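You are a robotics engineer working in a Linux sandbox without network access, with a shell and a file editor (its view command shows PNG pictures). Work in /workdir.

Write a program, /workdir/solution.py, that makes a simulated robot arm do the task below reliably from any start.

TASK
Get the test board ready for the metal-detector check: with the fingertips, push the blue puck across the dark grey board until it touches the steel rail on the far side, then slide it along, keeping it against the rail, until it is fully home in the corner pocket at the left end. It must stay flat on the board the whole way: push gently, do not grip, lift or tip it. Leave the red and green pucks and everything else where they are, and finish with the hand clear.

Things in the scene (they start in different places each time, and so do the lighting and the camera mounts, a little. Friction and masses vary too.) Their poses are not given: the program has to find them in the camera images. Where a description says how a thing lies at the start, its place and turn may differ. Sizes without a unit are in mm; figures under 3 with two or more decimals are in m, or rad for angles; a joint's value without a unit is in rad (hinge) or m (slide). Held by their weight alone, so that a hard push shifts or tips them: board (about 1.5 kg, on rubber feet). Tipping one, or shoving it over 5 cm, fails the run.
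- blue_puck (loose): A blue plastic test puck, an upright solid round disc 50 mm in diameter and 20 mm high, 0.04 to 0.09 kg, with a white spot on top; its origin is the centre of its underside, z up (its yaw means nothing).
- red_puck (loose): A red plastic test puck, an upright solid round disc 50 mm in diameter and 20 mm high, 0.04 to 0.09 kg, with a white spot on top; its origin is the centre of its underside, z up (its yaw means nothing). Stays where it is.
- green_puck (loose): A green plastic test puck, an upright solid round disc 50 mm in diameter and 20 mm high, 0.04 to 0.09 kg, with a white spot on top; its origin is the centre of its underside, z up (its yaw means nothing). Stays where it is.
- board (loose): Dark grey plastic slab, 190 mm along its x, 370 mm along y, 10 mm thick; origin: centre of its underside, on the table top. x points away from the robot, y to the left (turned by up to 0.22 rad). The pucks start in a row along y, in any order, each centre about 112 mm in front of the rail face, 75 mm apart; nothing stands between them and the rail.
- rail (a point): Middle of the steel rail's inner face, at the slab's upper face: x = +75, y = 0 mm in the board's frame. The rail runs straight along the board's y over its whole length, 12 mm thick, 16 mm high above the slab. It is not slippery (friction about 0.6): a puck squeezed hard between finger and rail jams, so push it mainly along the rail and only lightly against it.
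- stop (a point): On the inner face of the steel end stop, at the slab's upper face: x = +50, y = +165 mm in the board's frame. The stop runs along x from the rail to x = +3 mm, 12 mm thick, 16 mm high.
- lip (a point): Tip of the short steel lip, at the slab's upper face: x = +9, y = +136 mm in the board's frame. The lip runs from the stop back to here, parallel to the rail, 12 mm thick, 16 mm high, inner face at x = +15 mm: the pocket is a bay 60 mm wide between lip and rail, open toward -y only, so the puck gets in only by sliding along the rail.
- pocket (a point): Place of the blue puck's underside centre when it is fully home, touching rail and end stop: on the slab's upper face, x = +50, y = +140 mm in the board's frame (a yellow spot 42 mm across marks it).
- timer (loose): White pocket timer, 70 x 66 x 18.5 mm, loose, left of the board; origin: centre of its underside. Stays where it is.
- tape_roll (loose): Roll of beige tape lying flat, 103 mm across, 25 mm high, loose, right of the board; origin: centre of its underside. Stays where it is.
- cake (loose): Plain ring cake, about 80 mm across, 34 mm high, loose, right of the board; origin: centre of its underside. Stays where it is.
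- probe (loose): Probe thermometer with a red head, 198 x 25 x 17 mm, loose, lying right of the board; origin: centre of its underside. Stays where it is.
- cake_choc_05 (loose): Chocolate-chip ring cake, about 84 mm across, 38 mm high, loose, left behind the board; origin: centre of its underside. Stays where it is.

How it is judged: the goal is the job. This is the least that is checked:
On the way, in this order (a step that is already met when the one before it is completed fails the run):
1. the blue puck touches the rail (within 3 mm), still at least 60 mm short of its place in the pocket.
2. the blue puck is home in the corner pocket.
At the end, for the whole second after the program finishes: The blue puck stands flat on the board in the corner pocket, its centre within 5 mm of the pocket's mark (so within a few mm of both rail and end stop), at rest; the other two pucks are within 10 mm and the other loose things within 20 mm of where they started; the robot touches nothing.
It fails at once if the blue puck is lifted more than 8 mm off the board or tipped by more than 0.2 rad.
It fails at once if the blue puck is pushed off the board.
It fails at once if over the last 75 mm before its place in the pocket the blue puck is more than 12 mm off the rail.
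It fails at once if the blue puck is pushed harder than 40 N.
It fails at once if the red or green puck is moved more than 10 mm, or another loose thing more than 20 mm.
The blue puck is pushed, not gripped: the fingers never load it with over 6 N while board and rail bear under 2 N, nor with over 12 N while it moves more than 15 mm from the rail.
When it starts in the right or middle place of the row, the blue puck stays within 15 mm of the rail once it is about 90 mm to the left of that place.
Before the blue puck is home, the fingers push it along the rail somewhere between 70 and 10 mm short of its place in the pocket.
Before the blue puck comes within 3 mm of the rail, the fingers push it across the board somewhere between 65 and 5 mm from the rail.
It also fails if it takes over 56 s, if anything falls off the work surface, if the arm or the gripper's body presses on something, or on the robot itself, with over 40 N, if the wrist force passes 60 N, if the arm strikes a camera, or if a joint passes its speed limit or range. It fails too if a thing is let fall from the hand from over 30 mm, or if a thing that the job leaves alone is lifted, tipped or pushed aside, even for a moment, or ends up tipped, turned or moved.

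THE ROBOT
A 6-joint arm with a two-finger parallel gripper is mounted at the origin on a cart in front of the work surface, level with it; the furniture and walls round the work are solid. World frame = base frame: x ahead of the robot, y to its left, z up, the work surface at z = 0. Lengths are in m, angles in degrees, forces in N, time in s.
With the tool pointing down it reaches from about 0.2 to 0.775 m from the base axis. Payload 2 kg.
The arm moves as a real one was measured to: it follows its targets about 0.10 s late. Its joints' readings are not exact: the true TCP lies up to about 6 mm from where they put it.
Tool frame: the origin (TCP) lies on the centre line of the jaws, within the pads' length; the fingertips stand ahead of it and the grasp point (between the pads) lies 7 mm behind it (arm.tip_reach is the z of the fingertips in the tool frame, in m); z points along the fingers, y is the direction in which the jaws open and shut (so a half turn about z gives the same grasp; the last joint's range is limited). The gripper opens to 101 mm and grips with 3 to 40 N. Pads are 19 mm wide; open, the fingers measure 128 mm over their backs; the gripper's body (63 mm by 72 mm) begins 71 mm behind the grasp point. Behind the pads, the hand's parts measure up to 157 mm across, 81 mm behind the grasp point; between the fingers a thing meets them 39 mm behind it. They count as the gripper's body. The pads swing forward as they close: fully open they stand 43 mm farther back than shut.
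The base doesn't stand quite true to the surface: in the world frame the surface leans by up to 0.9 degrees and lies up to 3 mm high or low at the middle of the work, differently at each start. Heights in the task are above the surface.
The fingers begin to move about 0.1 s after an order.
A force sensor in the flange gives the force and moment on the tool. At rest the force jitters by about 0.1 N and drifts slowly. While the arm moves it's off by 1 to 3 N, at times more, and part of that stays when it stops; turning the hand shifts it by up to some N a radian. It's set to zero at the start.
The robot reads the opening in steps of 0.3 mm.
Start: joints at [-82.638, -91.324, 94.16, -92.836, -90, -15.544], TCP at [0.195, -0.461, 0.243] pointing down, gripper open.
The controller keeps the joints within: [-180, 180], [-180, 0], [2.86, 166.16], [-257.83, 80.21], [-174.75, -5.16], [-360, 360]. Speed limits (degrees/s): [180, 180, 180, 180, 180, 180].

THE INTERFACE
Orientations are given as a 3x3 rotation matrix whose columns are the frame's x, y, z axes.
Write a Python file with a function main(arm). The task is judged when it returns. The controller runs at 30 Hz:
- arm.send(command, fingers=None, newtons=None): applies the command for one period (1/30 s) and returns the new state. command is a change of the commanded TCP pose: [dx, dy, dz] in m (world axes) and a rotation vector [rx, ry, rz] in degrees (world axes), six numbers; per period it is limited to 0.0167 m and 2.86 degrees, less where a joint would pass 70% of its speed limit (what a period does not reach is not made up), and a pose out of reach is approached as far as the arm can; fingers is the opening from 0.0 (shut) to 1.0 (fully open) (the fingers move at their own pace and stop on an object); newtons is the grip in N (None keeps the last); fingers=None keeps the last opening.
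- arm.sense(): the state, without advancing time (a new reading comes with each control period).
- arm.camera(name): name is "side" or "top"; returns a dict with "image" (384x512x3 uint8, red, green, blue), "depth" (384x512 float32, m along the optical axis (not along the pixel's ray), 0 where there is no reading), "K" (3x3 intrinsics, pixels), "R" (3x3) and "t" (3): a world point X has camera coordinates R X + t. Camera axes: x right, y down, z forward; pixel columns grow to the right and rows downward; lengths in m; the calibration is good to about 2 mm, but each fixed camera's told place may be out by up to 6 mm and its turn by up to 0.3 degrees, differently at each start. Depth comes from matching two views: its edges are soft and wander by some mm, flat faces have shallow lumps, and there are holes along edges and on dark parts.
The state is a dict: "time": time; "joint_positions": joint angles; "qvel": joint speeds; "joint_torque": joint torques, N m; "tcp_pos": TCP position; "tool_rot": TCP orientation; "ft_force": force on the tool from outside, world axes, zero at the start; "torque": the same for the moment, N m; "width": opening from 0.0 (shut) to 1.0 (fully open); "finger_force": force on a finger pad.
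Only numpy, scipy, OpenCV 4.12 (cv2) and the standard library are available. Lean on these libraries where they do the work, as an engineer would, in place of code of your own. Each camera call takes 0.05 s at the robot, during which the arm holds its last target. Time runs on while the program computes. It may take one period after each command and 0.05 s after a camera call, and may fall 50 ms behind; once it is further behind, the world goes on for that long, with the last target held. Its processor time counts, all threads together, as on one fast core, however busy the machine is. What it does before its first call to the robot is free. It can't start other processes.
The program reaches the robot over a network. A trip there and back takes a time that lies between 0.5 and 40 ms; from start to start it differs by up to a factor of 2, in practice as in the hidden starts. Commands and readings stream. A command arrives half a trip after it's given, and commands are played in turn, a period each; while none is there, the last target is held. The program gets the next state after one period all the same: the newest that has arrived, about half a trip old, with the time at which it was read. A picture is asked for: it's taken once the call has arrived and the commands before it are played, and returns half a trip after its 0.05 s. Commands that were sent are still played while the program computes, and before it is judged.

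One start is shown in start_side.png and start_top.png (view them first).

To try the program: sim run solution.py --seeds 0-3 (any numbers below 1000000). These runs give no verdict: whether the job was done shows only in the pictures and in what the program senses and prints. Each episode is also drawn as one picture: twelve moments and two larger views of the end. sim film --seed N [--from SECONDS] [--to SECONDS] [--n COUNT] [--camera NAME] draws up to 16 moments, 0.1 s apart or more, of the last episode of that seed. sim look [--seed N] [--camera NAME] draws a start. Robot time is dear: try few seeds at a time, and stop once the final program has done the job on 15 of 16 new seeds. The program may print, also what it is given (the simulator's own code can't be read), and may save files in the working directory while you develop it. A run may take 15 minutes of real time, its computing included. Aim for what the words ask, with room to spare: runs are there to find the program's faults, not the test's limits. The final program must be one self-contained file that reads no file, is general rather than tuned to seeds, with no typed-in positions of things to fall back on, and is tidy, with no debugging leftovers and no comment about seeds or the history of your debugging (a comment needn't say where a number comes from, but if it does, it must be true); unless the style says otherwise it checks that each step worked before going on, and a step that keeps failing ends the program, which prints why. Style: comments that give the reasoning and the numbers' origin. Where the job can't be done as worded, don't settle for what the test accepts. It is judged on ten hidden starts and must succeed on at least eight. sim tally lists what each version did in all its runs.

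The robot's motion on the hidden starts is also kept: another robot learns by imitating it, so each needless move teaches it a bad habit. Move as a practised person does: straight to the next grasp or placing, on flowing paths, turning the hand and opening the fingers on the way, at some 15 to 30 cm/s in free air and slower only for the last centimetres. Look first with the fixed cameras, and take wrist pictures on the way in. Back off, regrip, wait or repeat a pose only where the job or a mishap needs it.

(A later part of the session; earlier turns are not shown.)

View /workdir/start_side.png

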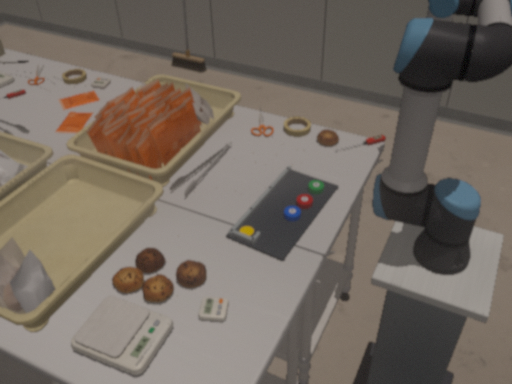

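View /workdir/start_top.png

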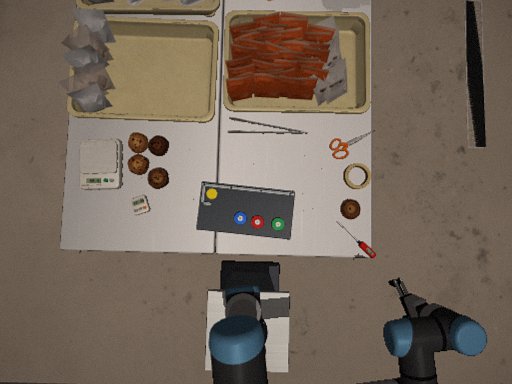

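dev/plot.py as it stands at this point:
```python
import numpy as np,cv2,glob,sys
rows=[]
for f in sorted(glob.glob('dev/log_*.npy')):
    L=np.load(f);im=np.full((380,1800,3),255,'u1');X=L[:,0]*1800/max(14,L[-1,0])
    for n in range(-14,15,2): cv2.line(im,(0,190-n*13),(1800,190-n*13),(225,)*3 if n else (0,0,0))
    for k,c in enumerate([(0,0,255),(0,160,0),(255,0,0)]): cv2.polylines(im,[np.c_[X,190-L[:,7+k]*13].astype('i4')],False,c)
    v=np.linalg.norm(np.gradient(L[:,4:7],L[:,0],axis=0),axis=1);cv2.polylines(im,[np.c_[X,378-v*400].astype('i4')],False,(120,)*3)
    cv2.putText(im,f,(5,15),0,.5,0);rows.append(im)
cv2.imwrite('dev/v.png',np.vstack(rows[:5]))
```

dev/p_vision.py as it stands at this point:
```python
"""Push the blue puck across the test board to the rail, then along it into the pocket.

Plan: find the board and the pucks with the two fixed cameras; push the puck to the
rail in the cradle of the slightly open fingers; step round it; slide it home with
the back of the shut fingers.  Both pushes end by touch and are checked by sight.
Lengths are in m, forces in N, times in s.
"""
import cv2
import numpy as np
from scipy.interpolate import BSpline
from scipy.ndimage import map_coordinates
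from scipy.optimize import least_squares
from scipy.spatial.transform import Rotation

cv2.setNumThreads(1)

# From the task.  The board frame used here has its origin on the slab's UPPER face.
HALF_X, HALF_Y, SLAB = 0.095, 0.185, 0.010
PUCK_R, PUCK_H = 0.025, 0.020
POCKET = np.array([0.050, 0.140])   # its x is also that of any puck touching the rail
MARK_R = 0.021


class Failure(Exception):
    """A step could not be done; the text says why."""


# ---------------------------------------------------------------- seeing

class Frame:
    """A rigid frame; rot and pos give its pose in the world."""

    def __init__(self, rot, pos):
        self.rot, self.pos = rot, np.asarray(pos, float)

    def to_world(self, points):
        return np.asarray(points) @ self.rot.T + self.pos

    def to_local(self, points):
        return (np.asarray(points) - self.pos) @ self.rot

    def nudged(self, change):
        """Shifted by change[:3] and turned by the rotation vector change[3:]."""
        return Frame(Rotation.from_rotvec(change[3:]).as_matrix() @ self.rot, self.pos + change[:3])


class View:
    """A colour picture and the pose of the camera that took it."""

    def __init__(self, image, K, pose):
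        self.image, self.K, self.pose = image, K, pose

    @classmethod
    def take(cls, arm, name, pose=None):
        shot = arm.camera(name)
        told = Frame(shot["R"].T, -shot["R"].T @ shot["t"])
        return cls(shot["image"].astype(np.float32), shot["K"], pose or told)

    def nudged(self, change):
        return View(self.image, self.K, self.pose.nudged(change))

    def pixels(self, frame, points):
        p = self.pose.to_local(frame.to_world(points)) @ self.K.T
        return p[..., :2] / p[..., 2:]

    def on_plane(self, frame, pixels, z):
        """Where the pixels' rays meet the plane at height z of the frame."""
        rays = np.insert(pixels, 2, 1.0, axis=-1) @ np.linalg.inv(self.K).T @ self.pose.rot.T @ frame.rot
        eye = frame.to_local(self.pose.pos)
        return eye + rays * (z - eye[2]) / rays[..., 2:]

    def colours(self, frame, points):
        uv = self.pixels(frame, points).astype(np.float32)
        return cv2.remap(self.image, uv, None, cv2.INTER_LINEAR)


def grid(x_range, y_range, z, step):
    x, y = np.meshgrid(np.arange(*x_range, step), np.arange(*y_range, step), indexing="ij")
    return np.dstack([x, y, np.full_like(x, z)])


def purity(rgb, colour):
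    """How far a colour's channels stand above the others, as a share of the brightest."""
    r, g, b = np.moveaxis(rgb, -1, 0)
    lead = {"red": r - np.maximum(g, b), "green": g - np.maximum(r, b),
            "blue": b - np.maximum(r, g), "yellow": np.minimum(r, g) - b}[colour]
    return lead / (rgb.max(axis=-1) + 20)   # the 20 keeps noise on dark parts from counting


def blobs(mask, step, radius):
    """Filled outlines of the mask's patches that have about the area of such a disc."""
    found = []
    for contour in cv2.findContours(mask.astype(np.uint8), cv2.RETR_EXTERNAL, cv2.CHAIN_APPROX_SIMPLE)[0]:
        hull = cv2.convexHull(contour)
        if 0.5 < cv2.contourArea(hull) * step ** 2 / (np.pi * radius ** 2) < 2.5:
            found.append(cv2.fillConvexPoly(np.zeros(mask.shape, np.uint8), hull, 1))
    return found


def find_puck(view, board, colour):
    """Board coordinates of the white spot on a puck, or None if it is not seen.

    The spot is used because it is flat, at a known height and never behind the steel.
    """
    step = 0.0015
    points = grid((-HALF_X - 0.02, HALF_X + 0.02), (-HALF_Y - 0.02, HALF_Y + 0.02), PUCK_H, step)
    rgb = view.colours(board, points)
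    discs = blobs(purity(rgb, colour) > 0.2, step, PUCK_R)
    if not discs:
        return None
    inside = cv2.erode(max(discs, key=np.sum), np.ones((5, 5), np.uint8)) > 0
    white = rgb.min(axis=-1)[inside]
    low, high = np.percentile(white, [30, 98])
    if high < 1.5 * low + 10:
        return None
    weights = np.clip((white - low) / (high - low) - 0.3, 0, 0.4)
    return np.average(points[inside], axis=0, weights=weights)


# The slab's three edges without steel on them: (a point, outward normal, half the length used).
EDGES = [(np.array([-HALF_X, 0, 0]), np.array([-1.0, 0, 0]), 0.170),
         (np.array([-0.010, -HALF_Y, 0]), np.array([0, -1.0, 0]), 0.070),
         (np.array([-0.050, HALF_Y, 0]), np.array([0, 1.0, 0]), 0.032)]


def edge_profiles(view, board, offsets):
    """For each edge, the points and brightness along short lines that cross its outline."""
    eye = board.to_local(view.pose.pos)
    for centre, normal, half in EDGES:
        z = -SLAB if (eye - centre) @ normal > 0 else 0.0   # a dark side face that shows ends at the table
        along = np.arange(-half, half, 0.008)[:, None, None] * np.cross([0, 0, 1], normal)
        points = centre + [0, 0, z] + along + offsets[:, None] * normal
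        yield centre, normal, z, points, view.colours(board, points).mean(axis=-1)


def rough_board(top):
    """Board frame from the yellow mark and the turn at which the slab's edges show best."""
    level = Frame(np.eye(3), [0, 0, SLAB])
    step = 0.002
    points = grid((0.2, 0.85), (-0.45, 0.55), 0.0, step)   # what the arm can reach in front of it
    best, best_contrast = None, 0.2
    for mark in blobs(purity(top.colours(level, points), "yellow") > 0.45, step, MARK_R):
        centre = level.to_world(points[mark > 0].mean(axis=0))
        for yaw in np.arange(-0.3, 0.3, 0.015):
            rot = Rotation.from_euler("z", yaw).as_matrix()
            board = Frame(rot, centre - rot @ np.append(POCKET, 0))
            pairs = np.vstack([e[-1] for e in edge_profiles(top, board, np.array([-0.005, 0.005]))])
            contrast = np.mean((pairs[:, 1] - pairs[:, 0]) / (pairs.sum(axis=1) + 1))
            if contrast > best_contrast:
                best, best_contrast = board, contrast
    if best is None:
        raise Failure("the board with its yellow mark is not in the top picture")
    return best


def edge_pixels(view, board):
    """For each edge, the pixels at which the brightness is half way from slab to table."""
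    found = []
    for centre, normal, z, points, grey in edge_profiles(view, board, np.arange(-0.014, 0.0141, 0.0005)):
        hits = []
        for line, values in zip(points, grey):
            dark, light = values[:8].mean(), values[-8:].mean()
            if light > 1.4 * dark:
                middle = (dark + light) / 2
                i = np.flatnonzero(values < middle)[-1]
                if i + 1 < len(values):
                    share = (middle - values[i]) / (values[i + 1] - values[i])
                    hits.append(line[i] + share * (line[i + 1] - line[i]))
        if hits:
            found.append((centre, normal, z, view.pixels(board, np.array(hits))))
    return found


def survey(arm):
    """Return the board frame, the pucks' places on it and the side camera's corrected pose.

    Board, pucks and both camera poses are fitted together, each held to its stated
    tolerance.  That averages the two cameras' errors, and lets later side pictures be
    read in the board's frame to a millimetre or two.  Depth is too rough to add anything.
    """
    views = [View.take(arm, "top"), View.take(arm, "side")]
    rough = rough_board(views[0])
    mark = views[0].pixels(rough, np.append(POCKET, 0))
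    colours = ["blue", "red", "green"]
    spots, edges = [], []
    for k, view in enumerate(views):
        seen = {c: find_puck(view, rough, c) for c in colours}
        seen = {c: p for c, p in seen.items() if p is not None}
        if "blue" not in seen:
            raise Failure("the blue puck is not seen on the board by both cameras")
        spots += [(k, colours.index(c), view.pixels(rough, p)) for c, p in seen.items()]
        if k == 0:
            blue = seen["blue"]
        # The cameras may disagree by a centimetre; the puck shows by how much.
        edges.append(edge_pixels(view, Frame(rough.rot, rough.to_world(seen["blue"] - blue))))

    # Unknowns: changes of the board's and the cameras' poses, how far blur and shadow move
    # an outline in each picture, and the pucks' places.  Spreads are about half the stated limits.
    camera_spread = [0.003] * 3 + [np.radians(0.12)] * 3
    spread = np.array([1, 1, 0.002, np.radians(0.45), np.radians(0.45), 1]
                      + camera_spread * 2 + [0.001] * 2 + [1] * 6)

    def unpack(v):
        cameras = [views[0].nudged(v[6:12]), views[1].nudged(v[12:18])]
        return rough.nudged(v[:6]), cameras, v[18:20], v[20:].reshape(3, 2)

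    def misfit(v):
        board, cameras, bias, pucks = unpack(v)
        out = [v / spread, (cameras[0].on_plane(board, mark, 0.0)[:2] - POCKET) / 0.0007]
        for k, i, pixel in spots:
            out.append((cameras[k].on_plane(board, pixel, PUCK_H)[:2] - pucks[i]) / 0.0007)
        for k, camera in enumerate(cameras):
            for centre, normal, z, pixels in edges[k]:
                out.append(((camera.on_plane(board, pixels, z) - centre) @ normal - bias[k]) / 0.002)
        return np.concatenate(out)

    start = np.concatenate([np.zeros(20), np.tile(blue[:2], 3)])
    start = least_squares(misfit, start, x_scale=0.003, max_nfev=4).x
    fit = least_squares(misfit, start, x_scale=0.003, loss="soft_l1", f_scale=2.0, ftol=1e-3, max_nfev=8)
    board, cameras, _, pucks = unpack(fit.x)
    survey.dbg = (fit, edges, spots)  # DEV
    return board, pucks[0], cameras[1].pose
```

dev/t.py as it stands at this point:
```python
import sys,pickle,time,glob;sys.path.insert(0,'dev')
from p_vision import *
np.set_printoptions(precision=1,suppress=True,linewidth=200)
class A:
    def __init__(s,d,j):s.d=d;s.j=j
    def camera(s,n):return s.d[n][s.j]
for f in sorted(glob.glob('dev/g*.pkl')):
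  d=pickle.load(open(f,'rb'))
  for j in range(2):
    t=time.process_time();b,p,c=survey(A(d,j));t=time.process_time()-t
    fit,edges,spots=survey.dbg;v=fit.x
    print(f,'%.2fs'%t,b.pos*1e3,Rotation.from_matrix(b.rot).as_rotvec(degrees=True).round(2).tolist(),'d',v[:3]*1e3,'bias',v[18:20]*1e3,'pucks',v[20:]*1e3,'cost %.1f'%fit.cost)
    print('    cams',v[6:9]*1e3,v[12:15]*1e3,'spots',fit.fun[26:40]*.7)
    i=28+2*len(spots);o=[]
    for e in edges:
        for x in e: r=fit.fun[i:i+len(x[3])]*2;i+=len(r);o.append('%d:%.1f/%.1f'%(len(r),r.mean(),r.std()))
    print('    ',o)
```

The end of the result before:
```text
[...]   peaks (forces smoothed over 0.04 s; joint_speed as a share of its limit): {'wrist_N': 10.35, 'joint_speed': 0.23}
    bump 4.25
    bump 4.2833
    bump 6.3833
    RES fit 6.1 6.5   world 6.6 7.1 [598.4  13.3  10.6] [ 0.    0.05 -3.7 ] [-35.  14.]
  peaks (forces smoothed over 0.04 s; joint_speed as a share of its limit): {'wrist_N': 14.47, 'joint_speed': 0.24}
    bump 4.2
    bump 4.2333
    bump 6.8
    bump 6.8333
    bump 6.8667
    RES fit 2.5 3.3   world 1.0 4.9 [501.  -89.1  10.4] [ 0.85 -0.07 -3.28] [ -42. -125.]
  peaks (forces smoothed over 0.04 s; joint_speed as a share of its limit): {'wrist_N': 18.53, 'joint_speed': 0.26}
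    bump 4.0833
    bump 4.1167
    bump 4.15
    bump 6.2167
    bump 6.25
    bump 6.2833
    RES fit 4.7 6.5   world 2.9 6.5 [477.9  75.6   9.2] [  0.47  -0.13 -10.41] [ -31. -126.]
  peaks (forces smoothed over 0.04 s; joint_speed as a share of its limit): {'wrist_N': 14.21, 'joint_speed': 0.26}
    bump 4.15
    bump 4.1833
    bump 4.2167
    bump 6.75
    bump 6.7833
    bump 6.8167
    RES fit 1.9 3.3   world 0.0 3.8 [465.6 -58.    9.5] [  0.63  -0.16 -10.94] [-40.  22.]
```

```bash
cd /workdir; cat > dev/p_motion.py <<'E'


# ---------------------------------------------------------------- moving

PERIOD = 1 / 30
ACCEL = 0.6          # m/s^2; well under what friction gives the puck, so it does not coast on
AIR_SPEED = 0.28
PUSH_SPEED = 0.12
# The arm runs on for about 0.1 s after a touch is felt, and the contact was measured at
# about 8 N/mm of command: 8 mm/s keeps the peak near 7 N, too little to shove the board.
TOUCH_SPEED = 0.008
EASE_RATE = 5.0      # 1/s; speed allowed per distance left before the creep
# The force reading is noisier at speed: 2 N means a touch when creeping, about 6 N at PUSH_SPEED.
TOUCH_FORCE, TOUCH_FORCE_PER_SPEED = 1.75, 35.0
BUMP_FORCE = 15.0    # more than any intended touch, far below the 40 N limits
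OVERRUN = 0.015      # how far beyond the expected touch to keep feeling for it


def plan(corners, first_speed, top_speed, last_speed, creep):
    """Points, one per period, on a smooth curve that cuts the inner corners.

    The last `creep` of its length is eased into and taken at last_speed.
    """
    degree = min(2, len(corners) - 1)
    knots = np.pad(np.linspace(0, 1, len(corners) - degree + 1), degree, mode="edge")
    path = BSpline(knots, corners, degree)(np.linspace(0, 1, 300))
    steps = np.linalg.norm(np.diff(path, axis=0), axis=1) + 1e-9
    s = np.append(0, np.cumsum(steps))
    bend = np.linalg.norm(np.gradient(np.gradient(path, s, axis=0), s, axis=0), axis=1)
    limit = np.minimum(top_speed, np.sqrt(ACCEL / (bend + 1e-6)))
    if creep:
        limit = np.minimum(limit, last_speed + EASE_RATE * np.maximum(s[-1] - creep - s, 0))
    limit[0], limit[-1] = first_speed, last_speed
    # The highest speeds from which every limit can be met at ACCEL.
    speed = np.sqrt(np.min(limit ** 2 + 2 * ACCEL * np.abs(s[:, None] - s), axis=1))
    times = np.append(0, np.cumsum(2 * steps / (speed[1:] + speed[:-1])))
    ticks = np.linspace(0, times[-1], int(np.ceil(times[-1] / PERIOD)) + 1)[1:]
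    return np.column_stack([np.interp(ticks, times, axis) for axis in path.T])


class Hand:
    """Moves the fingertips, pointing down, along paths given in the board's frame."""

    def __init__(self, arm, board):
        self.arm, self.board = arm, board
        self.state = arm.sense()
        self.target, self.speed = self.tips(), 0.0
        x_axis = self.state["tool_rot"][:, 0] @ board.rot
        self.yaw = np.arctan2(x_axis[1], x_axis[0])
        self.forces = [self.state["ft_force"]]

    def tips(self):
        """Where the joints' readings put the point between the fingertips."""
        return self.board.to_local(self.state["tcp_pos"] + self.arm.tip_reach * self.state["tool_rot"][:, 2])

    def step(self, target, yaw, fingers=None):
        """Command one period; return the force that has newly come up, in board axes."""
        shift = self.board.rot @ (target - self.target)
        self.state = self.arm.send([*shift, 0, 0, np.degrees(yaw - self.yaw)], fingers=fingers)
        self.target, self.yaw, self.speed = target, yaw, np.linalg.norm(shift) / PERIOD
        # The sensor's zero wanders by several N, so compare with about 0.3 s ago.
        self.forces.append(self.state["ft_force"])
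        before = np.median(self.forces[-14:-4] or self.forces, axis=0)
        LOG.append([self.state["time"], *self.target, *self.tips(), *((self.forces[-1] - before) @ self.board.rot), self.state["width"]])  # DEV
        return (self.forces[-1] - before) @ self.board.rot

    def halt(self):
        """Take back the lead that the target has on the arm."""
        self.step(self.tips(), self.yaw)
        self.speed = 0.0

    def glide(self, corners, speed, last_speed=0.0, yaw=None, fingers=None, guarded=True):
        """Move through free air, turning the hand and setting the fingers on the way."""
        points = plan(np.vstack([self.target, corners]), self.speed, speed, last_speed, 0.0)
        share = np.linspace(0, 1, len(points) + 1)[1:]
        turn = 0.0 if yaw is None else yaw - self.yaw
        yaws = self.yaw + turn * share ** 2 * (3 - 2 * share)
        for i, point in enumerate(points):
            # The fingers wait 0.2 s, by when the hand has left whatever it was touching.
            force = self.step(point, yaws[i], fingers if i * PERIOD >= 0.2 else None)
            if guarded and np.linalg.norm(force) > BUMP_FORCE:
                self.halt()
                raise Failure("the hand met something where the way should have been free")
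        self.speed = last_speed

    def push(self, corners, direction, doubt):
        """Push until something firm is felt, which should be within `doubt` of the last corner.

        Returns whether it was felt.
        """
        corners = np.vstack([self.target, corners])
        corners[-1] += OVERRUN * direction
        felt = False
        for point in plan(corners, self.speed, PUSH_SPEED, TOUCH_SPEED, doubt + OVERRUN):
            force = self.step(point, self.yaw)
            felt = -force @ direction > TOUCH_FORCE + TOUCH_FORCE_PER_SPEED * self.speed
            if felt or np.linalg.norm(force) > BUMP_FORCE:
                break
        self.halt()
        return felt


# ---------------------------------------------------------------- the job

X, Y, Z = np.eye(3)
FULL_OPENING = 0.101
PAD_HALF = 0.0095    # half the pads' width
BACK_HALF = 0.0135   # half the shut fingers' thickness: (128 - 101) / 2 mm
# Trial touches met the slab at a reading of 0 to 6.5 mm, so this leaves the tips 5 to 12 mm
# above it: clear of the slab, and lower than the rail's top, so the puck is not levered over.
PUSH_HEIGHT = 0.0115
# Fingers this far apart hold the puck on their two inner edges and draw it to the middle,
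# yet are narrower (47 mm) than the puck itself, so they pass its neighbours.
CRADLE = 0.020
CRADLE_TO_PUCK = PAD_HALF + np.sqrt(PUCK_R ** 2 - (CRADLE / 2) ** 2)
# The sliding face leans toward the rail by this much, to keep the puck on it.  With friction
# 0.6 the puck would wedge at a lean of 90 - 2 atan(0.6) = 28 degrees; at 10 it takes 0.84.
LEAN = np.radians(10)
BACK_TO_PUCK = (PUCK_R + BACK_HALF) * np.array([np.sin(LEAN), np.cos(LEAN), 0])
RUN_UP = 0.010       # gap between finger and puck at the start of the slide
RAIL_TOLERANCE, HOME_TOLERANCE = 0.003, 0.004
TRIES = 3
LOG = []  # DEV


def at_push_height(xy):
    return np.array([xy[0], xy[1], PUSH_HEIGHT])


def push_to_rail(hand, puck):
    """Swoop down behind the puck, push it to the rail and step round to its right side.

    Returns where the arm's readings put the puck, and whether the rail was felt.
    """
    # Cameras and arm together can be out by about 12 mm; come down 20 mm short of the puck.
    landing = at_push_height(puck) - (PUCK_R + PAD_HALF + 0.020) * X
    way_back = (hand.target - landing) * [1, 1, 0]
    hand.glide([landing + 0.25 * way_back + 0.13 * Z, landing + 0.07 * Z, landing + 0.02 * Z],
               AIR_SPEED, PUSH_SPEED, yaw=0.0, fingers=CRADLE / FULL_OPENING)
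    end = at_push_height([POCKET[0] - CRADLE_TO_PUCK, puck[1]])
    felt = hand.push([landing, landing + 0.025 * X, end], X, doubt=0.006)
    held = at_push_height(hand.target + CRADLE_TO_PUCK * X)
    # Back off only 5 mm: the other pucks stand close behind this lane.
    lane = held - (CRADLE_TO_PUCK + 0.005) * X
    start = held - BACK_TO_PUCK - RUN_UP * Y
    if felt and abs(held[0] - POCKET[0]) < OVERRUN:
        hand.glide([lane, [lane[0], start[1], PUSH_HEIGHT], start], AIR_SPEED, yaw=-LEAN, fingers=0.0)
        return held[:2], True
    hand.glide([lane, lane + 0.05 * Z, start + 0.08 * Z], AIR_SPEED)
    return held[:2], False


def slide_home(hand, home):
    """From behind the puck, slide it until it meets the end stop, then take the hand away.

    `home` is the pocket in the arm's readings.  Returns whether the stop was felt there.
    """
    end = at_push_height(home) - BACK_TO_PUCK
    felt = hand.push([end], Y, doubt=0.005)
    arrived = felt and hand.target[1] > end[1] - 2 * HOME_TOLERANCE
    # Leave backward before rising, so that the finger does not drag the puck's edge up.
    clear = hand.target - 0.012 * Y
    hand.glide([clear, clear + 0.03 * Z, clear - 0.02 * Y + 0.09 * Z], AIR_SPEED)
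    return arrived


def do_job(arm, hand, puck, side_pose):
    def look(felt_at):
        """The puck's place by the side camera, which the arm does not block; else by touch."""
        seen = find_puck(View.take(arm, "side", side_pose), hand.board, "blue")
        print("seen", None if seen is None else (seen * 1e3).round(1), "t", hand.state["time"])  # DEV
        if seen is not None:
            return seen[:2]
        if felt_at is None:
            raise Failure("the blue puck is neither seen nor felt where it should be")
        print("The blue puck is not seen; going by touch.")
        return felt_at

    for _ in range(TRIES):
        held, felt = push_to_rail(hand, puck)
        puck = look(np.array([POCKET[0], puck[1]]) if felt else None)
        if felt and puck[0] > POCKET[0] - RAIL_TOLERANCE:
            break
        print("The puck is not known to be on the rail; pushing again.")
        hand.glide([hand.target + 0.04 * Z], AIR_SPEED)
    else:
        raise Failure("the blue puck could not be brought to the rail")

    offset = held - puck   # the arm's readings less the truth, now that the puck is both held and seen
    print("offset", (offset * 1e3).round(1))  # DEV
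    for attempt in range(TRIES):
        if attempt:
            print("The puck is short of the pocket; sliding again.")
            start = at_push_height(puck + offset) - BACK_TO_PUCK - RUN_UP * Y
            hand.glide([start + 0.05 * Z, start], AIR_SPEED)
        arrived = slide_home(hand, POCKET + offset)
        puck = look(POCKET if arrived else None)
        if np.linalg.norm(puck - POCKET) < HOME_TOLERANCE:
            return
        if puck[0] < POCKET[0] - 0.010:   # the pocket's mouth is only 10 mm wider than the puck
            raise Failure("the blue puck has left the rail")
    raise Failure("the blue puck could not be slid home")


def main(arm):
    hand = None
    try:
        board, puck, side_pose = survey(arm)
        print("board", (board.pos * 1e3).round(), "puck", (puck * 1e3).round(1))  # DEV
        hand = Hand(arm, board)
        do_job(arm, hand, puck, side_pose)
        print("Done: the blue puck is home in the pocket.")
    except Failure as reason:
        print("Stopped:", reason)
        if hand is not None and hand.target[2] < 0.05:
            hand.glide([hand.target + 0.08 * Z], AIR_SPEED, guarded=False)
    np.save("/workdir/dev/log_%d.npy" % (board.pos[1] * 1e4), np.array(LOG))  # DEV
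E
cat > dev/build.sh <<'E'
cd /workdir; cat dev/p_vision.py dev/p_motion.py > dev/run.py; grep -v '# DEV' dev/run.py > solution.py
E
sh dev/build.sh; sim run dev/run.py --seeds 20-23; python dev/plot.py
```

View /workdir/dev/v.png

```text
seed 20: ran (13.87 s, 0.17 s of it while the program computed)
  peaks (forces smoothed over 0.04 s; joint_speed as a share of its limit): {'wrist_N': 6.55, 'joint_speed': 0.19}
  printed:
    board [561. -83.  10.] puck [-36.2 -58.4]
    seen [ 46.2 -65.6  20. ] t 4.95
    The puck is not known to be on the rail; pushing again.
    seen [ 46.2 -64.9  20. ] t 8.4333
    The puck is not known to be on the rail; pushing again.
    seen [ 46.3 -65.3  20. ] t 11.9167
    The puck is not known to be on the rail; pushing again.
    Stopped: the blue puck could not be brought to the rail
seed 21: ran (11.41 s, 0.17 s of it while the program computed)
  peaks (forces smoothed over 0.04 s; joint_speed as a share of its limit): {'wrist_N': 8.49, 'joint_speed': 0.18}
  printed:
    board [614. -45.  10.] puck [ -30.6 -136.1]
    seen [  51.6 -134.2   20. ] t 5.75
    offset [ 0.2 -1.9]
    seen [ 48.6 138.2  20. ] t 10.0
    Done: the blue puck is home in the pocket.
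seed 22: ran (10.85 s, 0.16 s of it while the program computed)
  peaks (forces smoothed over 0.04 s; joint_speed as a share of its limit): {'wrist_N': 6.8, 'joint_speed': 0.2}
  printed:
    board [552. -43.  10.] puck [-44.2 -56.9]
    seen [ 48.9 -57.3  20. ] t 5.8667
    offset [3.  0.4]
    seen [ 48.8 136.7  20. ] t 9.45
    Done: the blue puck is home in the pocket.
seed 23: ran (11.55 s, 0.13 s of it while the program computed)
  peaks (forces smoothed over 0.04 s; joint_speed as a share of its limit): {'wrist_N': 7.94, 'joint_speed': 0.25}
  printed:
    board [485. 117.  10.] puck [ -43.2 -130.5]
    seen [  50.7 -135.    20. ] t 5.675
    offset [-1.4  4.5]
    seen [ 48.8 141.   20. ] t 10.1583
    Done: the blue puck is home in the pocket.
seed 20 drawn, picture: /workdir/pics/film_22_20.png
seed 21 drawn, picture: /workdir/pics/film_22_21.png
seed 22 drawn, picture: /workdir/pics/film_22_22.png
seed 23 drawn, picture: /workdir/pics/film_22_23.png
4 run
```

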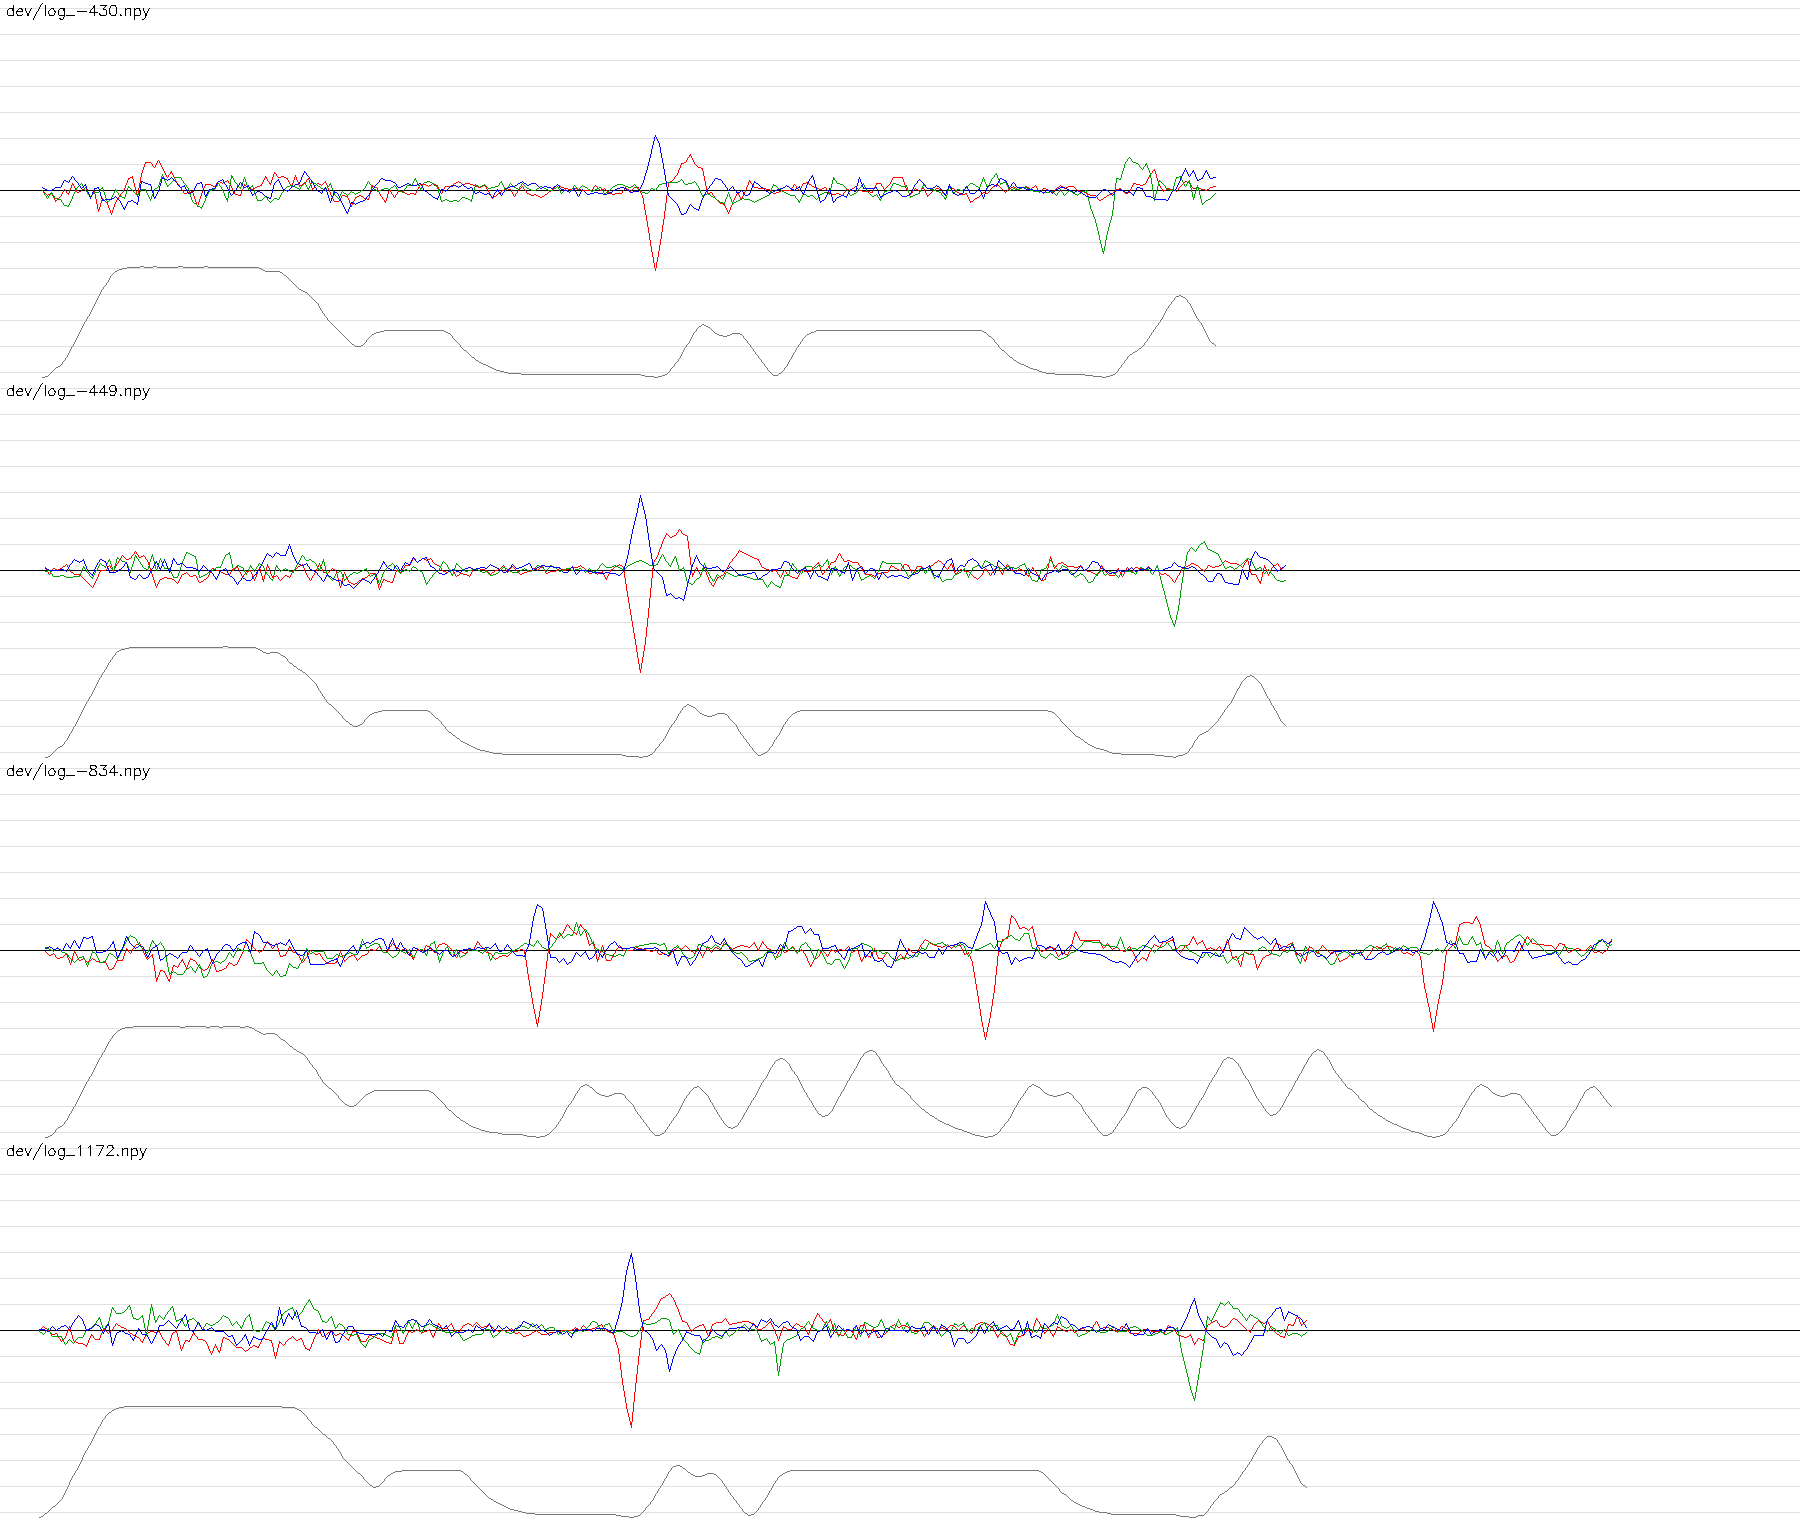

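```bash
cd /workdir; rm dev/log_*; python - <<'E'
s=open('dev/p_motion.py').read()
s=s.replace('''        seen = find_puck(View.take(arm, "side", side_pose), hand.board, "blue")
''','''        view = View.take(arm, "side", side_pose)
        seen = find_puck(view, hand.board, "blue")
        np.savez("/workdir/dev/look_%d_%03d.npz" % (hand.board.pos[1] * 1e4, hand.state["time"] * 10), im=view.image.astype("u1"), K=view.K, cr=side_pose.rot, cp=side_pose.pos, br=hand.board.rot, bp=hand.board.pos)  # DEV
''')
open('dev/p_motion.py','w').write(s)
E
sh dev/build.sh; sim run dev/run.py --seeds 20,22 | grep -E "seed|seen"
cat > dev/looks.py <<'E'
import sys,glob;sys.path.insert(0,'dev')
from p_vision import *
T=[]
for f in sorted(glob.glob('dev/look_*')):
    d=np.load(f);v=View(d['im'].astype('f4'),d['K'],Frame(d['cr'],d['cp']));b=Frame(d['br'],d['bp'])
    p=find_puck(v,b,'blue');print(f,None if p is None else (p*1e3).round(1))
    if p is None: continue
    g=grid((p[0]-.05,p[0]+.0499),(p[1]-.05,p[1]+.0499),PUCK_H,.0004)
    im=np.ascontiguousarray(((v.colours(b,g)/255)**.7*255).astype('u1')[::-1,::-1,::-1]);cv2.circle(im,(125,125),62,(0,255,0));cv2.circle(im,(125,125),1,(0,0,255));cv2.putText(im,f[9:-4],(2,12),0,.45,(255,255,255));T.append(im)
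while len(T)%6:T.append(0*T[0])
cv2.imwrite('dev/v.png',np.vstack([np.hstack(T[i:i+6]) for i in range(0,len(T),6)]))
E
python dev/looks.py
```

View /workdir/dev/v.png

```text
seed 20: ran (13.87 s, 0.17 s of it while the program computed)
    seen [ 46.2 -65.6  20. ] t 4.95
    seen [ 46.2 -64.9  20. ] t 8.4333
    seen [ 46.3 -65.3  20. ] t 11.9167
seed 22: ran (10.85 s, 0.16 s of it while the program computed)
    seen [ 48.9 -57.3  20. ] t 5.8667
    seen [ 48.8 136.7  20. ] t 9.45
seed 20 drawn, picture: /workdir/pics/film_24_20.png
seed 22 drawn, picture: /workdir/pics/film_24_22.png
dev/look_-430_058.npz [ 48.9 -57.3  20. ]
dev/look_-430_094.npz [ 48.8 136.7  20. ]
dev/look_-834_049.npz [ 46.2 -65.6  20. ]
dev/look_-834_084.npz [ 46.2 -64.9  20. ]
dev/look_-834_119.npz [ 46.3 -65.3  20. ]
```

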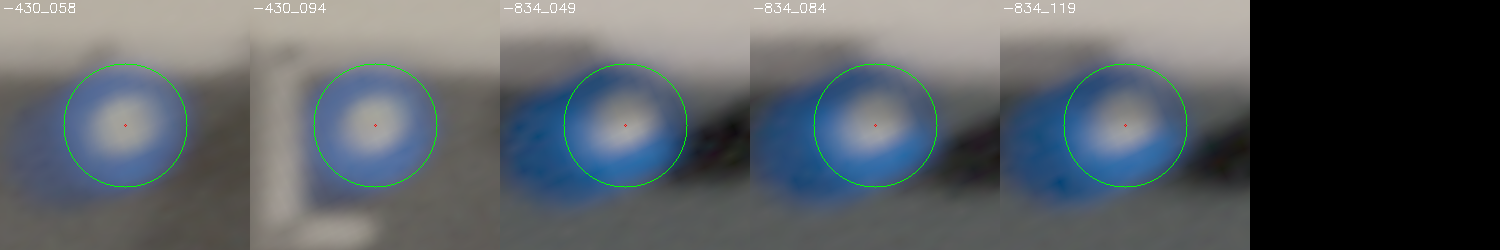

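```bash
cd /workdir; python - <<'E'
s=open('dev/p_vision.py').read()
a=s.index('def blobs');b=s.index("# The slab's three edges")
s=s[:a]+'''def find_puck(view, board, colour):
    """Board coordinates of the white spot on a puck, or None if it is not seen.

    The spot is flat, at a known height and never behind the steel.  It is found as a
    colourless disc in a coloured ring, which a shadow across it does not shift.
    """
    step = 0.0015
    points = grid((-HALF_X - 0.02, HALF_X + 0.02), (-HALF_Y - 0.02, HALF_Y + 0.02), PUCK_H, step)
    rgb = view.colours(board, points)
    grey = np.median(rgb[::4, ::4], axis=(0, 1))   # the slab's colour is the light's
    tint = purity(rgb * (grey.mean() / grey), colour)
    dx, dy = np.mgrid[-14:15, -14:15] * step
    radius = np.hypot(dx, dy)
    disc, ring = radius < SPOT_R - 0.002, (radius > SPOT_R + 0.001) & (radius < PUCK_R - 0.005)

    def mean_over(mask):
        return cv2.filter2D(tint, -1, (mask / mask.sum()).astype(np.float32))

    centre = mean_over(disc)
    score = mean_over(ring) - centre
    # The ring must close all round; a place just beside the puck has colour on one side only.
    quarters = [mean_over(ring & (sx * dx >= 0) & (sy * dy >= 0)) for sx in (-1, 1) for sy in (-1, 1)]
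    closed = np.min(quarters, axis=0) - centre
    best = np.unravel_index(np.argmax(closed), closed.shape)
    if closed[best] < 0.05:
        return None
    near = np.linalg.norm(points - points[best], axis=-1) < SPOT_R
    weights = np.maximum(score[near] - 0.7 * score[near].max(), 0)
    return np.average(points[near], axis=0, weights=weights)


'''+s[b:]
s=s.replace('''    for mark in blobs(purity(top.colours(level, points), "yellow") > 0.45, step, MARK_R):
        centre = level.to_world(points[mark > 0].mean(axis=0))
''','''    yellow = purity(top.colours(level, points), "yellow")
    yellow = yellow > 0.6 * yellow.max()
    count, labels, stats, _ = cv2.connectedComponentsWithStats(yellow.astype(np.uint8))
    for i in range(1, count):
        if not 0.5 < stats[i, cv2.CC_STAT_AREA] * step ** 2 / (np.pi * MARK_R ** 2) < 2.0:
            continue
        centre = level.to_world(points[labels == i].mean(axis=0))
''')
s=s.replace("MARK_R = 0.021\n","MARK_R = 0.021\nSPOT_R = 0.0125                     # the pucks' white spot, as measured in the pictures\n").replace("from scipy.ndimage import map_coordinates\n","")
s=s.replace("    return np.average(points[near]","    find_puck.q = closed[best]  # DEV\n    return np.average(points[near]")
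open('dev/p_vision.py','w').write(s)
E
python dev/looks.py
cat > dev/t.py <<'E'
import sys,pickle,time,glob;sys.path.insert(0,'dev')
from p_vision import *
np.set_printoptions(precision=1,suppress=True,linewidth=220)
class A:
    def __init__(s,d,j):s.d=d;s.j=j
    def camera(s,n):return s.d[n][s.j]
for f in sorted(glob.glob('dev/g*.pkl')):
    d=pickle.load(open(f,'rb'))
    t=time.process_time();b,p,c=survey(A(d,0));t=time.process_time()-t
    fit,edges,spots=survey.dbg;v=fit.x
    q=[]
    for n in('top','side'):
        vw=View.take(A(d,0),n)
        for col in('blue','red','green'): find_puck.q=0;find_puck(vw,b,col);q.append(int(find_puck.q*100))
    top=View.take(A(d,0),'top');y=purity(top.colours(Frame(np.eye(3),[0,0,SLAB]),grid((0.2, 0.85), (-0.45, 0.55), 0.0, .002)),'yellow')
    ym=purity(top.colours(b,grid((.045,.055),(.135,.145),0,.002)),'yellow').mean()
    print(f,'%.2fs'%t,b.pos*1e3,Rotation.from_matrix(b.rot).as_rotvec(degrees=True),p*1e3,'bias',v[18:20]*1e3,'cost %.1f'%fit.cost,q,'yel %.2f %.2f'%(ym,y.max()),'maxspot %.1f'%(abs(fit.fun[26:40]).max()*.7))
E
python dev/t.py
```

```text
dev/look_-430_058.npz [ 33.4 151.4  20. ]
dev/look_-430_094.npz [ 48.9 137.1  20. ]
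dev/look_-834_049.npz [ 34.9 149.9  20. ]
dev/look_-834_084.npz [ 35.4 150.6  20. ]
dev/look_-834_119.npz [ 35.2 150.3  20. ]
dev/g0.pkl 0.74s [ 590.2 -114.4    9.8] [ 0.2 -0.2  2.1] [ -38.3 -130.1] bias [ 0.5 -0.9] cost 9.9 [47, 63, 45, 23, 37, 29] yel 0.58 0.61 maxspot 0.3
dev/g1.pkl 0.76s [545.2 -10.3  34. ] [ -6.7   7.7 -13.8] [-57.9 -96.3] bias [-4.8  0. ] cost 814.9 [40, 83, 44, 24, 41, 19] yel 0.06 0.72 maxspot 55.7
dev/g2.pkl 0.75s [553.1  14.2  10.1] [  0.9  -0.2 -10.1] [-40.8 -52.9] bias [ 0.8 -1.3] cost 13.9 [49, 66, 45, 27, 40, 29] yel 0.69 0.72 maxspot 0.7
dev/g3.pkl 0.78s [603.5 116.5   9.9] [ 0.4  0.4 11.3] [-39.1  18.8] bias [-0.3 -1.5] cost 8.7 [53, 65, 52, 32, 42, 35] yel 0.74 0.77 maxspot 0.4
dev/g_-197.pkl 0.75s [585.4 -21.   10.1] [0.1 0.  9.4] [-37.9 -54.4] bias [ 0.2 -1.3] cost 7.0 [47, 67, 48, 26, 38, 32] yel 0.63 0.67 maxspot 0.4
dev/g_-580.pkl 0.75s [466.1 -58.8   9.5] [  0.6  -0.2 -10.9] [-39.7  21.9] bias [ 0.2 -1.8] cost 35.2 [35, 67, 41, 30, 35, 28] yel 0.57 0.60 maxspot 0.5
dev/g_-890.pkl 0.73s [501.3 -89.7  10.2] [ 0.8 -0.1 -3.3] [ -42.5 -124.7] bias [ 0.2 -1.3] cost 11.6 [44, 62, 37, 26, 42, 33] yel 0.65 0.70 maxspot 0.8
dev/g_-892.pkl 0.73s [555.5  64.8  47.8] [ -8.1   7.8 -10.8] [-10.9  -7.6] bias [-4.5  0. ] cost 1117.5 [23, 28, 36, 34, 24, 15] yel 0.07 0.68 maxspot 69.9
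dev/g_114.pkl 0.75s [564.4  11.1   9.2] [  0.6  -0.1 -11.4] [-37.1 -50. ] bias [ 0.4 -1.9] cost 9.3 [29, 55, 42, 27, 45, 29] yel 0.62 0.65 maxspot 0.4
dev/g_133.pkl 0.74s [598.8  12.8  10.6] [ 0.   0.  -3.7] [-35.  14.] bias [ 0.6 -0.9] cost 10.4 [42, 67, 48, 29, 40, 31] yel 0.84 0.88 maxspot 0.5
dev/g_1425.pkl 0.74s [484.2 142.2  10.3] [ 0.4  0.3 -6. ] [-42.8  25. ] bias [ 0.4 -1.3] cost 9.3 [43, 61, 35, 36, 48, 36] yel 0.58 0.60 maxspot 0.6
dev/g_715.pkl 0.76s [458.8  71.1   9.9] [-0.2 -0.1 -8. ] [-39.2  16.4] bias [ 0.  -1.3] cost 9.5 [37, 63, 42, 35, 42, 36] yel 0.81 0.87 maxspot 0.6
dev/g_755.pkl 0.75s [478.   75.5   9.1] [  0.3  -0.1 -10.4] [ -31.3 -125.6] bias [-0.3 -1.8] cost 7.7 [47, 63, 47, 29, 44, 35] yel 0.67 0.70 maxspot 0.4
dev/g_870.pkl 0.77s [526.6  86.9  10.6] [  0.2  -0.3 -11.8] [ -32.5 -131.7] bias [ 0.6 -1.2] cost 19.8 [54, 63, 49, 24, 36, 22] yel 0.75 0.77 maxspot 0.9
```

```bash
cd /workdir; python - <<'E'
s=open('dev/p_vision.py').read()
s=s.replace("return lead / (rgb.max(axis=-1) + 20)   #","return np.maximum(lead, 0) / (rgb.max(axis=-1) + 20)   #")
s=s.replace('''    r, g, b = np.moveaxis(rgb, -1, 0)
''','''    r, g, b = cv2.split(rgb)
''').replace("(rgb.max(axis=-1) + 20)   # the 20 keeps noise on dark parts from counting","(np.maximum(np.maximum(r, g), b) + 20)").replace('''    return np.maximum(lead, 0)''','''    # The 20 grey levels keep noise on dark parts from counting as colour.
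    return np.maximum(lead, 0)''')
a=s.index('    dx, dy = np.mgrid');b=s.index("    best = np.unravel")
s=s[:a]+'''    radius = np.hypot(*np.mgrid[-10:11, -10:11]) * step
    disc, ring = radius < SPOT_R - 0.002, (radius > SPOT_R + 0.001) & (radius < PUCK_R - 0.005)
    centre, around = (cv2.filter2D(tint, -1, (m / m.sum()).astype(np.float32)) for m in (disc, ring))
    score = around - centre
    # The ring must close all round; a place just beside the puck has colour on one side only.
    circle = np.abs(radius - (SPOT_R + 0.004)) < step / 2
    closed = cv2.erode(cv2.blur(tint, (3, 3)), circle.astype(np.uint8)) - centre
'''+s[b:]
s=s.replace("    step = 0.0015\n","    step = 0.002\n").replace("closed[best] < 0.05","closed[best] < 0.03")
s=s.replace('''    board, cameras, _, pucks = unpack(fit.x)
''','''    if np.median(np.abs(fit.fun)) > 1.0:
        raise Failure("the two pictures do not agree on where the board is")
    board, cameras, _, pucks = unpack(fit.x)
''')
open('dev/p_vision.py','w').write(s)
E
python dev/looks.py; python dev/t.py; python - <<'E'
import sys,pickle,cProfile;sys.path.insert(0,'/workdir/dev')
from p_vision import *
class A:
    def camera(s,n):return d[n][0]
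d=pickle.load(open('/workdir/dev/g0.pkl','rb'))
import pstats;p=cProfile.Profile();p.runcall(survey,A());pstats.Stats(p).sort_stats('cumtime').print_stats('p_vision',10)
import glob
for f in sorted(glob.glob('/workdir/dev/look_*')):
    d=np.load(f);v=View(d['im'].astype('f4'),d['K'],Frame(d['cr'],d['cp']));b=Frame(d['br'],d['bp']);find_puck(v,b,'blue');print(find_puck.q)
E
```

```text
dev/look_-430_058.npz [ 48.2 -56.7  20. ]
dev/look_-430_094.npz [ 48.9 137.1  20. ]
dev/look_-834_049.npz [ 47.5 -65.5  20. ]
dev/look_-834_084.npz [ 47.5 -64.9  20. ]
dev/look_-834_119.npz [ 47.6 -65.   20. ]
dev/g0.pkl 0.28s [ 590.2 -114.4    9.8] [ 0.2 -0.2  2.1] [ -38.3 -130.1] bias [ 0.5 -0.9] cost 9.8 [37, 58, 40, 16, 27, 26] yel 0.58 0.61 maxspot 0.3
dev/g1.pkl 0.28s [589.6 -80.5   9.1] [  0.5  -0.  -12.2] [-36.5 -50.4] bias [ 0.3 -1.6] cost 11.0 [41, 60, 41, 19, 27, 12] yel 0.69 0.72 maxspot 0.6
dev/g2.pkl 0.28s [553.   14.2  10.1] [  0.9  -0.2 -10.1] [-40.8 -52.9] bias [ 0.8 -1.3] cost 14.0 [39, 58, 39, 22, 29, 22] yel 0.69 0.72 maxspot 0.7
dev/g3.pkl 0.28s [603.5 116.4   9.8] [ 0.4  0.4 11.3] [-39.1  18.8] bias [-0.3 -1.5] cost 8.6 [41, 60, 45, 23, 32, 24] yel 0.74 0.77 maxspot 0.3
dev/g_-197.pkl 0.26s [585.4 -21.   10.1] [0.1 0.  9.4] [-38.  -54.5] bias [ 0.2 -1.3] cost 7.0 [39, 60, 42, 19, 26, 25] yel 0.63 0.67 maxspot 0.4
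dev/g_-580.pkl 0.28s [466.1 -58.8   9.5] [  0.6  -0.2 -10.9] [-39.7  21.9] bias [ 0.2 -1.7] cost 35.2 [30, 61, 35, 21, 25, 21] yel 0.57 0.60 maxspot 0.6
dev/g_-890.pkl 0.26s [501.3 -89.7  10.2] [ 0.8 -0.1 -3.3] [ -42.5 -124.7] bias [ 0.2 -1.3] cost 11.7 [36, 55, 34, 19, 33, 25] yel 0.65 0.70 maxspot 0.8
dev/g_-892.pkl 0.28s [597.6 -89.7   8.8] [ 0.2  0.2 -8.9] [-38.1 -50.6] bias [ 0.2 -1.5] cost 7.1 [33, 57, 35, 14, 20, 12] yel 0.65 0.68 maxspot 0.3
dev/g_114.pkl 0.27s [564.4  11.1   9.2] [  0.6  -0.1 -11.4] [-37.1 -50. ] bias [ 0.4 -1.9] cost 9.3 [27, 47, 36, 21, 34, 21] yel 0.62 0.65 maxspot 0.4
dev/g_133.pkl 0.26s [598.7  12.8  10.7] [ 0.   0.  -3.7] [-35.  14.] bias [ 0.6 -0.9] cost 10.4 [36, 61, 44, 24, 30, 23] yel 0.84 0.88 maxspot 0.5
dev/g_1425.pkl 0.26s [484.2 142.3  10.3] [ 0.4  0.3 -6. ] [-42.8  25. ] bias [ 0.4 -1.3] cost 9.3 [36, 53, 32, 28, 36, 28] yel 0.58 0.60 maxspot 0.6
dev/g_715.pkl 0.28s [458.7  71.2   9.9] [-0.2 -0.1 -8. ] [-39.2  16.5] bias [ 0.  -1.3] cost 9.6 [34, 57, 37, 27, 32, 29] yel 0.81 0.87 maxspot 0.6
dev/g_755.pkl 0.28s [478.   75.4   9.1] [  0.3  -0.1 -10.4] [ -31.3 -125.6] bias [-0.3 -1.9] cost 7.7 [38, 56, 41, 21, 35, 26] yel 0.67 0.70 maxspot 0.4
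dev/g_870.pkl 0.29s [526.6  86.9  10.6] [  0.2  -0.3 -11.8] [ -32.6 -131.7] bias [ 0.6 -1.2] cost 19.9 [42, 57, 41, 19, 29, 19] yel 0.75 0.77 maxspot 1.0
         154388 function calls (154326 primitive calls) in 0.357 seconds

   Ordered by: cumulative time
   List reduced from 335 to 20 due to restriction <'p_vision'>
   List reduced from 20 to 10 due to restriction <10>

   ncalls  tottime  percall  cumtime  percall filename:lineno(function)
        1    0.001    0.001    0.357    0.357 /workdir/dev/p_vision.py:177(survey)
      162    0.013    0.000    0.178    0.001 /workdir/dev/p_vision.py:210(misfit)
     2106    0.033    0.000    0.154    0.000 /workdir/dev/p_vision.py:66(on_plane)
        6    0.004    0.001    0.111    0.018 /workdir/dev/p_vision.py:91(find_puck)
       18    0.000    0.000    0.086    0.005 /workdir/dev/p_vision.py:104(<genexpr>)
        1    0.003    0.003    0.044    0.044 /workdir/dev/p_vision.py:134(rough_board)
      133    0.000    0.000    0.030    0.000 /workdir/dev/p_vision.py:72(colours)
      146    0.007    0.000    0.025    0.000 /workdir/dev/p_vision.py:62(pixels)
      168    0.003    0.000    0.019    0.000 /workdir/dev/p_vision.py:124(edge_profiles)
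     2294    0.015    0.000    0.015    0.000 /workdir/dev/p_vision.py:39(to_local)


0.16553274
0.18088832
0.13749744
0.12625068
0.12509649
```

```bash
cd /workdir; rm dev/look_* dev/log_*; python - <<'E'
s=open('dev/p_vision.py').read()
s=s.replace("to a millimetre or two.  Depth","to about 3 mm.  Depth")
open('dev/p_vision.py','w').write(s)
s=open('dev/p_motion.py').read()
def r(a,b):
    global s
    assert a in s,a
    s=s.replace(a,b)
r('''# The force reading is noisier at speed: 2 N means a touch when creeping, about 6 N at PUSH_SPEED.
TOUCH_FORCE, TOUCH_FORCE_PER_SPEED = 1.75, 35.0''','''# At speed the reading is noisier and meeting the puck gives a jolt of up to 4 N, so a touch
# takes 2 N when creeping but about 8 N at PUSH_SPEED.
TOUCH_FORCE, TOUCH_FORCE_PER_SPEED = 1.55, 55.0''')
r("RUN_UP = 0.010 ","RUN_UP = 0.008 ")
r("RAIL_TOLERANCE, HOME_TOLERANCE = 0.003, 0.004\n","# Touch shows that the puck is against the steel.  Pictures, good to about 3 mm, show that it\n# really was the steel that was felt.\nSIGHT_TOLERANCE = 0.006\n")
r("end[1] - 2 * HOME_TOLERANCE","end[1] - OVERRUN / 2")
r("if felt and puck[0] > POCKET[0] - RAIL_TOLERANCE:","if felt and puck[0] > POCKET[0] - SIGHT_TOLERANCE:")
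r("    offset = held - puck   # the arm's readings less the truth, now that the puck is both held and seen\n","    # What the arm's readings are out by: in x known from the rail, in y from the picture.\n    puck = np.array([POCKET[0], puck[1]])\n    offset = held - puck\n")
r("if np.linalg.norm(puck - POCKET) < HOME_TOLERANCE:","if np.linalg.norm(puck - POCKET) < (SIGHT_TOLERANCE if arrived else SIGHT_TOLERANCE / 3):")
r("    # Leave backward","    print('stop err', round((hand.target[1] - end[1]) * 1e3, 1), felt)  # DEV\n    # Leave backward")
r("The puck is short of the pocket; sliding again.","The puck is not known to be home; sliding again.")
open('dev/p_motion.py','w').write(s)
E
sh dev/build.sh; sim run dev/run.py --seeds 20
cp dev/run.py dev/fault.py; cat >> dev/fault.py <<'E'
_step=Hand.step; fired=set()
def step(self,t,y,f=None):
    F=_step(self,t,y,f)
    if 'a' not in fired and t[2]<.012 and t[0]>0.006: fired.add('a'); return np.array([-12.,0,0])
    if 'b' not in fired and t[2]<.012 and t[0]>0.03 and t[1]>.05: fired.add('b'); return np.array([0,-12.,0])
    return F
Hand.step=step
E
sim run dev/fault.py --seeds 24
```

```text
seed 20: ran (9.67 s, 0.17 s of it while the program computed)
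  peaks (forces smoothed over 0.04 s; joint_speed as a share of its limit): {'wrist_N': 7.85, 'joint_speed': 0.19}
  printed:
    board [562. -85.  11.] puck [-36.4 -58.2]
    seen [ 47.2 -66.5  20. ] t 4.8167
    offset [-5.4  8.4]
    stop err -4.3 True
    seen [ 48.  137.4  20. ] t 8.2667
    Done: the blue puck is home in the pocket.
seed 20 drawn, picture: /workdir/pics/film_25_20.png
1 run
seed 24: ran (15.81 s, 0.12 s of it while the program computed)
  peaks (forces smoothed over 0.04 s; joint_speed as a share of its limit): {'wrist_N': 8.44, 'joint_speed': 0.27}
  printed:
    board [464.  58.  11.] puck [-36.1  20.7]
    seen [35.6 21.6 20. ] t 4.9
    The puck is not known to be on the rail; pushing again.
    seen [50.  22.2 20. ] t 9.25
    offset [ 2.1 -0.6]
    stop err -65.0 True
    seen [50.1 86.3 20. ] t 10.9917
    The puck is not known to be home; sliding again.
    stop err -1.1 True
    seen [ 50.  139.5  20. ] t 14.4083
    Done: the blue puck is home in the pocket.
seed 24 drawn, picture: /workdir/pics/film_26_24.png
1 run
```

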